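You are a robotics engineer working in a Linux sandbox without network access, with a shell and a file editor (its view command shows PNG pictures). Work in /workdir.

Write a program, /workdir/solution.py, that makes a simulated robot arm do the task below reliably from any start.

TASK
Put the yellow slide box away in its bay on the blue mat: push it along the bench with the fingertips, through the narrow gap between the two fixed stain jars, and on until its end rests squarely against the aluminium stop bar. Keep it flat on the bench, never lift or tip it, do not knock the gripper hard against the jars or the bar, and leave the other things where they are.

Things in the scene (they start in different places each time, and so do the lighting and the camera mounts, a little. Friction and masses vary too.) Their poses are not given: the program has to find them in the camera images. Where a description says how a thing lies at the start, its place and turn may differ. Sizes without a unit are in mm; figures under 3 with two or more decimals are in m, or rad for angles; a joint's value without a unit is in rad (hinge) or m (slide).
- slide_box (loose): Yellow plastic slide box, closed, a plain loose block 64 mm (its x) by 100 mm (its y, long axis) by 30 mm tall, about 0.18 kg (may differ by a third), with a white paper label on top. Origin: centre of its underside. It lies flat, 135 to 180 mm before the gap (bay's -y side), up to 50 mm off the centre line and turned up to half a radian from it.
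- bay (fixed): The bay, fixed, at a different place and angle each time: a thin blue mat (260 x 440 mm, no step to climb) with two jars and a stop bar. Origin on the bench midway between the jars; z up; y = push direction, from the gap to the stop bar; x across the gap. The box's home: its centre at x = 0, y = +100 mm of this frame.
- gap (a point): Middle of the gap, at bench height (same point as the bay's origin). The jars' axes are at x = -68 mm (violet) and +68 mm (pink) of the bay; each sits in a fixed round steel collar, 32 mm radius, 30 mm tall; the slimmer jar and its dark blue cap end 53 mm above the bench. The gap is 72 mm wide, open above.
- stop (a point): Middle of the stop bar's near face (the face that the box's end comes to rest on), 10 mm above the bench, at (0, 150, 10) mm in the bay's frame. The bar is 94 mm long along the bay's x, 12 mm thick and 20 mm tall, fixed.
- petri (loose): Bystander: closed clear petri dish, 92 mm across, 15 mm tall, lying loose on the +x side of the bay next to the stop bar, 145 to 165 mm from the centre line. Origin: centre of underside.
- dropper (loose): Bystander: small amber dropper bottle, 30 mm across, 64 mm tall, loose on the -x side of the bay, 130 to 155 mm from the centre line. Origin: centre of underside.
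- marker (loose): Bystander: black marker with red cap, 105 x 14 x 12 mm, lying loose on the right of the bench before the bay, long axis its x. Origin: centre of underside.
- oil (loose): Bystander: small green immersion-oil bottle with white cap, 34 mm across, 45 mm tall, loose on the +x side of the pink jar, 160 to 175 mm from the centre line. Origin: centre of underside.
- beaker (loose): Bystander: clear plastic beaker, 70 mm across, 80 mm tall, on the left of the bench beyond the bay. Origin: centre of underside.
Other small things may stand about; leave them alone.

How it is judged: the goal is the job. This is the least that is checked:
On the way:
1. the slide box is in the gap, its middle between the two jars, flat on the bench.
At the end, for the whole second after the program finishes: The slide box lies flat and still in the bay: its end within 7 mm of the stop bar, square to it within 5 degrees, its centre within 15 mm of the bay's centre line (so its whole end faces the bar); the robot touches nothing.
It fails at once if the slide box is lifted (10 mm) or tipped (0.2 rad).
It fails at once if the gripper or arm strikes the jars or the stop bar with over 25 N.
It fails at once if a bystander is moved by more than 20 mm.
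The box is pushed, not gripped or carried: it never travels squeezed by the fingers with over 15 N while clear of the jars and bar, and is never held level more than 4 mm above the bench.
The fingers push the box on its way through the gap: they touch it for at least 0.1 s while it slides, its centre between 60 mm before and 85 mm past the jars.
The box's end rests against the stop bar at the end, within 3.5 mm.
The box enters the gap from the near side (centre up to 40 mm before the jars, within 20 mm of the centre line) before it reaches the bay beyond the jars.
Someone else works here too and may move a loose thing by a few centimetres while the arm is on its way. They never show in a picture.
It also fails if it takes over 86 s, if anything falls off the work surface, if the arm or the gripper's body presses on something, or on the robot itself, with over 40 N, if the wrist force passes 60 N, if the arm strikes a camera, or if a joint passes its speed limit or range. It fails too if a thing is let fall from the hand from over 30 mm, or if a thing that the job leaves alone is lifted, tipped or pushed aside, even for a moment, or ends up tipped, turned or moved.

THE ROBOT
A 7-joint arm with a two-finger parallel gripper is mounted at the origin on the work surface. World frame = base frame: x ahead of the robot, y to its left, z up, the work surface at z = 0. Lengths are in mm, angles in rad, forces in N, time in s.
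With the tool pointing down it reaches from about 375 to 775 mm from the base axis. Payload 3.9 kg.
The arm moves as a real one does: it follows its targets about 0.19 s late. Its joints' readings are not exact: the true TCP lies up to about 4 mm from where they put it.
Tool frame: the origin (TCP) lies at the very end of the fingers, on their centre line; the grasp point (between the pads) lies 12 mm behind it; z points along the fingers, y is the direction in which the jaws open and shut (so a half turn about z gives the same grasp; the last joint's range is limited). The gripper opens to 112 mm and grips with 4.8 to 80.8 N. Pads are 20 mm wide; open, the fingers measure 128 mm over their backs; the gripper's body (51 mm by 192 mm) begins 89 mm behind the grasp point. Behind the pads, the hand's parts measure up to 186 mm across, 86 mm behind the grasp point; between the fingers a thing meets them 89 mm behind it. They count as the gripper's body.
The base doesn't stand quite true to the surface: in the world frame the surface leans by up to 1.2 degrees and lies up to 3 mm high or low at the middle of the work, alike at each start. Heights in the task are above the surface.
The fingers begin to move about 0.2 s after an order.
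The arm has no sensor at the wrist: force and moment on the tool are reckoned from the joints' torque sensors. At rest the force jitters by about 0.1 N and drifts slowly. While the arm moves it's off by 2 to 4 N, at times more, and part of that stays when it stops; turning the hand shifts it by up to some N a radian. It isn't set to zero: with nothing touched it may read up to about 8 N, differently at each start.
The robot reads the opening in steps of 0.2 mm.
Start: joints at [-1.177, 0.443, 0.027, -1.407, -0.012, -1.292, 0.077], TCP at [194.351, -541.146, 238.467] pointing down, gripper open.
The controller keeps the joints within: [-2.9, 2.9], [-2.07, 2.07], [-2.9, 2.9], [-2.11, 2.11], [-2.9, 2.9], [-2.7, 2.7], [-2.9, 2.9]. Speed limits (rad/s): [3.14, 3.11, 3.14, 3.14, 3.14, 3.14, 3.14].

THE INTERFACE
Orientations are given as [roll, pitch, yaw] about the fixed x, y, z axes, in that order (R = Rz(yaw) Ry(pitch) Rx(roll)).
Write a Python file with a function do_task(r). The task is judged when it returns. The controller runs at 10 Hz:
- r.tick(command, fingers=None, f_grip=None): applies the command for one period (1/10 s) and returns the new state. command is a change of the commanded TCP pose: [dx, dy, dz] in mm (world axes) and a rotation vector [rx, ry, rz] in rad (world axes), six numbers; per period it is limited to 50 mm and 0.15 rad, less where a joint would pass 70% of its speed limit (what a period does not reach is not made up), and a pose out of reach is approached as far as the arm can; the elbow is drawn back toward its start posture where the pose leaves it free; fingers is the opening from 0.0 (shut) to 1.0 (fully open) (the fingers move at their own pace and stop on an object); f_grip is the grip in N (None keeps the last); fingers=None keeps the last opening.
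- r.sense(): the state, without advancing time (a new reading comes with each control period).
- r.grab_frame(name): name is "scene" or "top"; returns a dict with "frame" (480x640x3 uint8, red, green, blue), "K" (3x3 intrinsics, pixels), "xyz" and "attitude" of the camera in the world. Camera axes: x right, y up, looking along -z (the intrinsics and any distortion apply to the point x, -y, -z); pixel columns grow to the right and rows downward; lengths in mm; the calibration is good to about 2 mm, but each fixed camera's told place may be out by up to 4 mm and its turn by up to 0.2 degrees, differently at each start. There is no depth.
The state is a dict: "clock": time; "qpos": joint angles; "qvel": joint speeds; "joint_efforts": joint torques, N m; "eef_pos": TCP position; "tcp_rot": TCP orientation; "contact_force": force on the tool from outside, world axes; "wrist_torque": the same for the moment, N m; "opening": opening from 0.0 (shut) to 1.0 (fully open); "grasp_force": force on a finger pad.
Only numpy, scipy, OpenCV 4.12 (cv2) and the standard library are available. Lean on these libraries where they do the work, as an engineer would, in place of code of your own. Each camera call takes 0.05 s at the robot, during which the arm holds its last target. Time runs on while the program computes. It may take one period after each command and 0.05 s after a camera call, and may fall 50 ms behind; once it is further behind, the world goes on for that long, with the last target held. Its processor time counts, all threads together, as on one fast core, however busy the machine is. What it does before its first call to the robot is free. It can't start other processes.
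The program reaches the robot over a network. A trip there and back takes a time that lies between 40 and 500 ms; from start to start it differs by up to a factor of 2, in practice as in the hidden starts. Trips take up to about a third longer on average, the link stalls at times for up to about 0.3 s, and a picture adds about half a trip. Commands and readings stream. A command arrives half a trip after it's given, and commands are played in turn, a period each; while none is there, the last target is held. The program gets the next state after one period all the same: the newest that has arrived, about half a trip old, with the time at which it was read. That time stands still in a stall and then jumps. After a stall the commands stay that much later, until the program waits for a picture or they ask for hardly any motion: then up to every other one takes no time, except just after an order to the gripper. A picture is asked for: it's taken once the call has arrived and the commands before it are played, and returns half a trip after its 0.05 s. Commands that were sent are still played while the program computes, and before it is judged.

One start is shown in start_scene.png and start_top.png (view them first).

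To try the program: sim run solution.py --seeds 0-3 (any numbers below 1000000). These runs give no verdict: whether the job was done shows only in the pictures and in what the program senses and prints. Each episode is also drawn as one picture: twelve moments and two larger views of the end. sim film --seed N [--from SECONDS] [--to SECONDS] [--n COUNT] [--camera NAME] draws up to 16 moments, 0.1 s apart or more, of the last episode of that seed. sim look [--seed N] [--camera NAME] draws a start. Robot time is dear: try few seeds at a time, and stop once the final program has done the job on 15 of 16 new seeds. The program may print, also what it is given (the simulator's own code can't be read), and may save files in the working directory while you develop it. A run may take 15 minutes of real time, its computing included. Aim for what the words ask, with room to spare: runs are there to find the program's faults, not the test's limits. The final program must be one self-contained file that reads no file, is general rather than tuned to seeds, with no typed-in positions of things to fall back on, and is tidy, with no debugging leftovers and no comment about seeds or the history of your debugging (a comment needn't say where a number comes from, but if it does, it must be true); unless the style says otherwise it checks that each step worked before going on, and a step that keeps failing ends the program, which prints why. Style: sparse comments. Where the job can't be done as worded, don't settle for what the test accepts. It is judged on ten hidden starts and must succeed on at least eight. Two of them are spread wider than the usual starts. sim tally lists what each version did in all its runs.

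View /workdir/start_scene.png

View /workdir/start_top.png

```bash
cd /workdir; ls -la; sim --help; sim run --help; sim look --help; sim film --help; nproc; python3 -V
```

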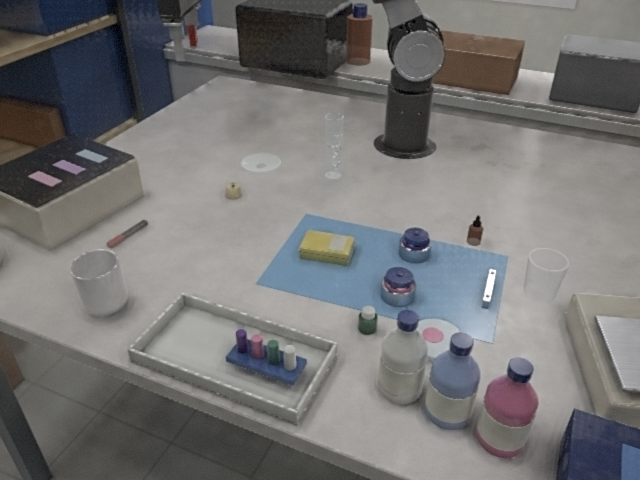

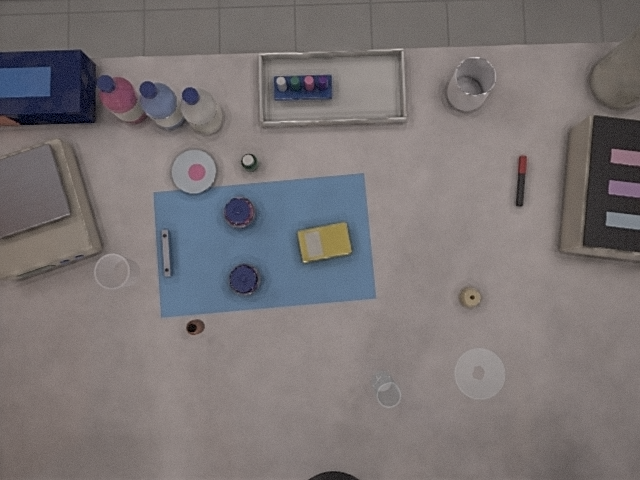

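```text
total 808
drwxr-xr-x  3 agent agent   4096 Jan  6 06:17 .
drwxr-xr-x 23 root  root    4096 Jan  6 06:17 ..
drwxr-xr-x  2 agent agent   4096 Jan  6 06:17 pics
-rw-r--r--  1 agent agent 392086 Jan  1  1970 start_scene.png
-rw-r--r--  1 agent agent 419484 Jan  1  1970 start_top.png
usage: sim [-h] {run,look,film,tally} ...

positional arguments:
  {run,look,film,tally}

options:
  -h, --help            show this help message and exit
usage: sim run [-h] [--seeds SEEDS] [--film] program

positional arguments:
  program

options:
  -h, --help     show this help message and exit
  --seeds SEEDS
  --film
usage: sim look [-h] [--seed SEED] [--camera CAMERA]

options:
  -h, --help       show this help message and exit
  --seed SEED
  --camera CAMERA
usage: sim film [-h] [--seed SEED] [--from START] [--to STOP] [--n N]
                [--camera CAMERA]

options:
  -h, --help       show this help message and exit
  --seed SEED
  --from START
  --to STOP
  --n N
  --camera CAMERA
4
Python 3.13.15
```

```bash
cd /workdir; mkdir -p data; cat > probe.py <<'E'
import numpy as np, pickle, time, os
def do_task(r):
    s=r.sense(); print(s)
    out={}
    for n in ("top","scene"):
        out[n]=[r.grab_frame(n) for _ in range(3)]
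        f=out[n][0]; print({k:v for k,v in f.items() if k!='frame'}, r.sense()['clock'])
    k=len(os.listdir('data'))
    pickle.dump(out,open(f'data/p{k}.pkl','wb'))
E
sim run probe.py --seeds 0-5; ls pics data; sim tally
```

```text
seed 0: ran (2.85 s)
  peaks (forces smoothed over 0.04 s; joint_speed as a share of its limit): {'wrist_N': 0.02, 'joint_speed': 0.0}
  printed:
    {'clock': 0.0, 'qpos': array([-1.1771068 ,  0.44352512,  0.02753317, -1.40801732, -0.01209612,
           -1.29163878,  0.07703587]), 'qvel': array([-0.00329077, -0.00149752, -0.00287607, -0.0005462 ,  0.00164031,
            0.0056294 ,  0.00028869]), 'joint_efforts': array([ -1.72054736, -34.71064087,  -2.95484166,  14.10629339,
            -1.43074789,   0.18598477,   0.08604911]), 'eef_pos': array([ 194.30444236, -540.78000866,  237.83123035]), 'tcp_rot': array([-3.14151172e+00,  1.43201141e-03, -1.22592242e+00]), 'contact_force': array([ 1.84273916,  1.50369579, -2.38868166]), 'wrist_torque': array([ 0.24750273, -0.20155116,  0.06333274]), 'grasp_force': 0.0, 'opening': 1.0000089206066012}
    {'K': array([[572.83563104,   0.        , 324.29637818],
           [  0.        , 572.83563104, 237.71306772],
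           [  0.        ,   0.        ,   1.        ]]), 'xyz': array([ 4.20906217e+02, -4.51528975e-01,  1.17340907e+03]), 'attitude': array([ 0.10318191, -0.00857592, -1.5768121 ])} 0.6833
    {'K': array([[577.29310887,   0.        , 322.14161271],
           [  0.        , 577.29310887, 235.64597442],
           [  0.        ,   0.        ,   1.        ]]), 'xyz': array([1356.87160726,  390.77942301,  751.12095492]), 'attitude': array([0.90461491, 0.0062437 , 2.00050065])} 1.4583
seed 1: ran (2.78 s)
  peaks (forces smoothed over 0.04 s; joint_speed as a share of its limit): {'wrist_N': 0.02, 'joint_speed': 0.0}
  printed:
    {'clock': 0.0, 'qpos': array([-1.17708387,  0.44354614,  0.02750118, -1.40804015, -0.01208964,
           -1.29157811,  0.07699054]), 'qvel': array([-0.00281541, -0.00029026,  0.00332603,  0.00226606,  0.00204837,
            0.00316186,  0.00122002]), 'joint_efforts': array([ 4.20794010e-01, -3.40798778e+01, -1.30265227e+00,  1.25357791e+01,
           -5.21193648e-01, -4.02810198e-01, -1.92499932e-02]), 'eef_pos': array([ 194.30610473, -540.78746154,  237.81180194]), 'tcp_rot': array([-3.14151719e+00,  1.41509163e-03, -1.22588459e+00]), 'contact_force': array([-0.3391367 , -2.88661806, -0.65515998]), 'wrist_torque': array([-0.01664614,  0.00339084, -0.03566212]), 'grasp_force': 0.0, 'opening': 1.0000089206066012}
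    {'K': array([[572.83563104,   0.        , 324.29637818],
           [  0.        , 572.83563104, 237.71306772],
           [  0.        ,   0.        ,   1.        ]]), 'xyz': array([ 405.5072435 ,    9.51109206, 1195.74474069]), 'attitude': array([ 0.11275491, -0.00475889, -1.59100701])} 0.675
    {'K': array([[577.29310887,   0.        , 322.14161271],
           [  0.        , 577.29310887, 235.64597442],
           [  0.        ,   0.        ,   1.        ]]), 'xyz': array([1359.39244944,  368.54692583,  714.84066964]), 'attitude': array([0.92045472, 0.00538779, 1.96903397])} 1.4083
seed 2: ran (2.64 s)
  peaks (forces smoothed over 0.04 s; joint_speed as a share of its limit): {'wrist_N': 0.02, 'joint_speed': 0.0}
  printed:
    {'clock': 0.0, 'qpos': array([-1.177053  ,  0.44354692,  0.02751593, -1.40801946, -0.01211459,
           -1.29155971,  0.07700582]), 'qvel': array([ 0.00198646,  0.00100677,  0.00176431, -0.00291613,  0.00164707,
            0.00150316,  0.00021515]), 'joint_efforts': array([-2.89082487e-01, -3.46387736e+01, -1.85818753e+00,  1.38077541e+01,
           -1.02439402e+00, -6.52527063e-02, -1.29129902e-02]), 'eef_pos': array([ 194.32946939, -540.79802993,  237.81947509]), 'tcp_rot': array([-3.14153190e+00,  1.37535928e-03, -1.22584903e+00]), 'contact_force': array([-0.15599773,  0.09472619, -2.43661118]), 'wrist_torque': array([ 0.04007759, -0.18347565, -0.01217677]), 'grasp_force': 0.0, 'opening': 1.0000089206066012}
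    {'K': array([[572.83563104,   0.        , 324.29637818],
           [  0.        , 572.83563104, 237.71306772],
           [  0.        ,   0.        ,   1.        ]]), 'xyz': array([ 415.13290835,   27.44282404, 1198.86133367]), 'attitude': array([ 0.10682737, -0.0332263 , -1.55637625])} 0.6583
    {'K': array([[577.29310887,   0.        , 322.14161271],
           [  0.        , 577.29310887, 235.64597442],
           [  0.        ,   0.        ,   1.        ]]), 'xyz': array([1377.01797722,  395.24686202,  739.17076472]), 'attitude': array([0.91586302, 0.03290678, 1.99775354])} 1.2917
seed 3: ran (2.41 s)
  peaks (forces smoothed over 0.04 s; joint_speed as a share of its limit): {'wrist_N': 0.02, 'joint_speed': 0.0}
  printed:
    {'clock': 0.0, 'qpos': array([-1.17707524,  0.44354279,  0.02749302, -1.40802207, -0.01205877,
           -1.29159019,  0.07701305]), 'qvel': array([ 2.89596022e-04,  1.64834832e-03, -8.25349151e-04, -2.15923952e-03,
            7.21304179e-05, -1.28362199e-03, -2.08773988e-04]), 'joint_efforts': array([-1.20489153e+00, -3.20237087e+01, -2.31007463e+00,  1.22038424e+01,
           -9.08518490e-01, -2.80594607e-02,  7.47544861e-02]), 'eef_pos': array([ 194.31740069, -540.7859634 ,  237.81943701]), 'tcp_rot': array([-3.14149058e+00,  1.40788308e-03, -1.22591457e+00]), 'contact_force': array([1.15153792, 0.95812376, 1.98801099]), 'wrist_torque': array([-0.02207754, -0.08636196,  0.04699409]), 'grasp_force': 0.0, 'opening': 1.0000089206066012}
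    {'K': array([[572.83563104,   0.        , 324.29637818],
           [  0.        , 572.83563104, 237.71306772],
           [  0.        ,   0.        ,   1.        ]]), 'xyz': array([ 428.37098908,   10.52970193, 1200.51860011]), 'attitude': array([ 0.07789149,  0.00297492, -1.54736918])} 0.5083
    {'K': array([[577.29310887,   0.        , 322.14161271],
           [  0.        , 577.29310887, 235.64597442],
           [  0.        ,   0.        ,   1.        ]]), 'xyz': array([1375.57198161,  379.36198547,  740.37992696]), 'attitude': array([0.911118  , 0.01875916, 1.99148812])} 1.0667
seed 4: ran (2.63 s)
  peaks (forces smoothed over 0.04 s; joint_speed as a share of its limit): {'wrist_N': 0.02, 'joint_speed': 0.0}
  printed:
    {'clock': 0.0, 'qpos': array([-1.17707846,  0.4435471 ,  0.02750945, -1.40800368, -0.01208486,
           -1.29159176,  0.07696328]), 'qvel': array([-9.79879524e-04, -1.59478603e-03, -1.67623249e-03,  2.20476854e-04,
            1.31890667e-03,  4.31457318e-05, -2.17202584e-04]), 'joint_efforts': array([  1.82795966, -33.67349082,   0.19060798,  13.3191717 ,
             0.39464665,   0.09956502,   0.18142182]), 'eef_pos': array([ 194.31953114, -540.79563425,  237.82421851]), 'tcp_rot': array([-3.14150744e+00,  1.39381441e-03, -1.22584619e+00]), 'contact_force': array([-3.95775482, -1.20682015, -0.69374442]), 'wrist_torque': array([-0.19813188,  0.56240783,  0.19995137]), 'grasp_force': 0.0, 'opening': 1.0000089206066012}
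    {'K': array([[572.83563104,   0.        , 324.29637818],
           [  0.        , 572.83563104, 237.71306772],
           [  0.        ,   0.        ,   1.        ]]), 'xyz': array([ 406.08295199,   -3.27364867, 1200.10022214]), 'attitude': array([ 0.1161291 ,  0.0078232 , -1.55726741])} 0.5667
    {'K': array([[577.29310887,   0.        , 322.14161271],
           [  0.        , 577.29310887, 235.64597442],
           [  0.        ,   0.        ,   1.        ]]), 'xyz': array([1373.39243091,  405.03706365,  738.1066548 ]), 'attitude': array([0.93069086, 0.01946914, 1.97897368])} 1.2667
seed 5: ran (3.15 s)
  peaks (forces smoothed over 0.04 s; joint_speed as a share of its limit): {'wrist_N': 0.02, 'joint_speed': 0.0}
  printed:
    {'clock': 0.0, 'qpos': array([-1.17707351,  0.44352278,  0.02750349, -1.40805705, -0.0120805 ,
           -1.29162058,  0.07695633]), 'qvel': array([-0.00163445, -0.0030328 ,  0.00080471, -0.00059687,  0.00150504,
           -0.00340567, -0.00210197]), 'joint_efforts': array([  0.29800744, -33.44331815,  -1.13522427,  12.40556842,
            -0.24094316,  -0.61422534,  -0.06358141]), 'eef_pos': array([ 194.30685857, -540.76392787,  237.81844405]), 'tcp_rot': array([-3.14151077e+00,  1.45167463e-03, -1.22584026e+00]), 'contact_force': array([-0.50371369, -1.46017203, -0.59205965]), 'wrist_torque': array([-0.54662641,  0.2269618 , -0.08732354]), 'grasp_force': 0.0, 'opening': 1.0000089206066012}
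    {'K': array([[572.83563104,   0.        , 324.29637818],
           [  0.        , 572.83563104, 237.71306772],
           [  0.        ,   0.        ,   1.        ]]), 'xyz': array([ 414.56250572,   21.9513557 , 1187.15897244]), 'attitude': array([ 0.09814255, -0.02362324, -1.58598241])} 0.9583
    {'K': array([[577.29310887,   0.        , 322.14161271],
           [  0.        , 577.29310887, 235.64597442],
           [  0.        ,   0.        ,   1.        ]]), 'xyz': array([1362.46406951,  377.22515552,  738.00322738]), 'attitude': array([ 0.91518596, -0.00588045,  2.01262667])} 1.775
6 run
data:
p0.pkl
p1.pkl
p2.pkl
p3.pkl
p4.pkl
p5.pkl

pics:
version 1, probe.py: 6 runs, on seeds 0-5; peak wrist force 0 N, highest fall 0 mm, largest shift of a thing to be left alone 0 mm
The program as it stands hasn't run.
```

```bash
cd /workdir; cat > v.py <<'E'
import pickle,cv2,numpy as np
D=[pickle.load(open(f'data/p{k}.pkl','rb')) for k in range(6)]
for n in('top','scene'):
    im=[d[n][0]['frame'] for d in D]
    cv2.imwrite(f'all_{n}.png',np.vstack([np.hstack(im[:3]),np.hstack(im[3:])])[:,:,::-1])
a=np.mean([f['frame'] for f in D[0]['top']],0).astype('uint8')
b=np.mean([f['frame'] for f in D[0]['scene']],0).astype('uint8')
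cv2.imwrite('z.png',np.vstack([cv2.resize(a[150:330,130:410],None,fx=5,fy=5,interpolation=cv2.INTER_CUBIC),cv2.resize(b[190:350,250:530],None,fx=5,fy=5,interpolation=cv2.INTER_CUBIC)])[:,:,::-1])
E
python3 v.py
```

View /workdir/all_top.png

View /workdir/all_scene.png

View /workdir/z.png

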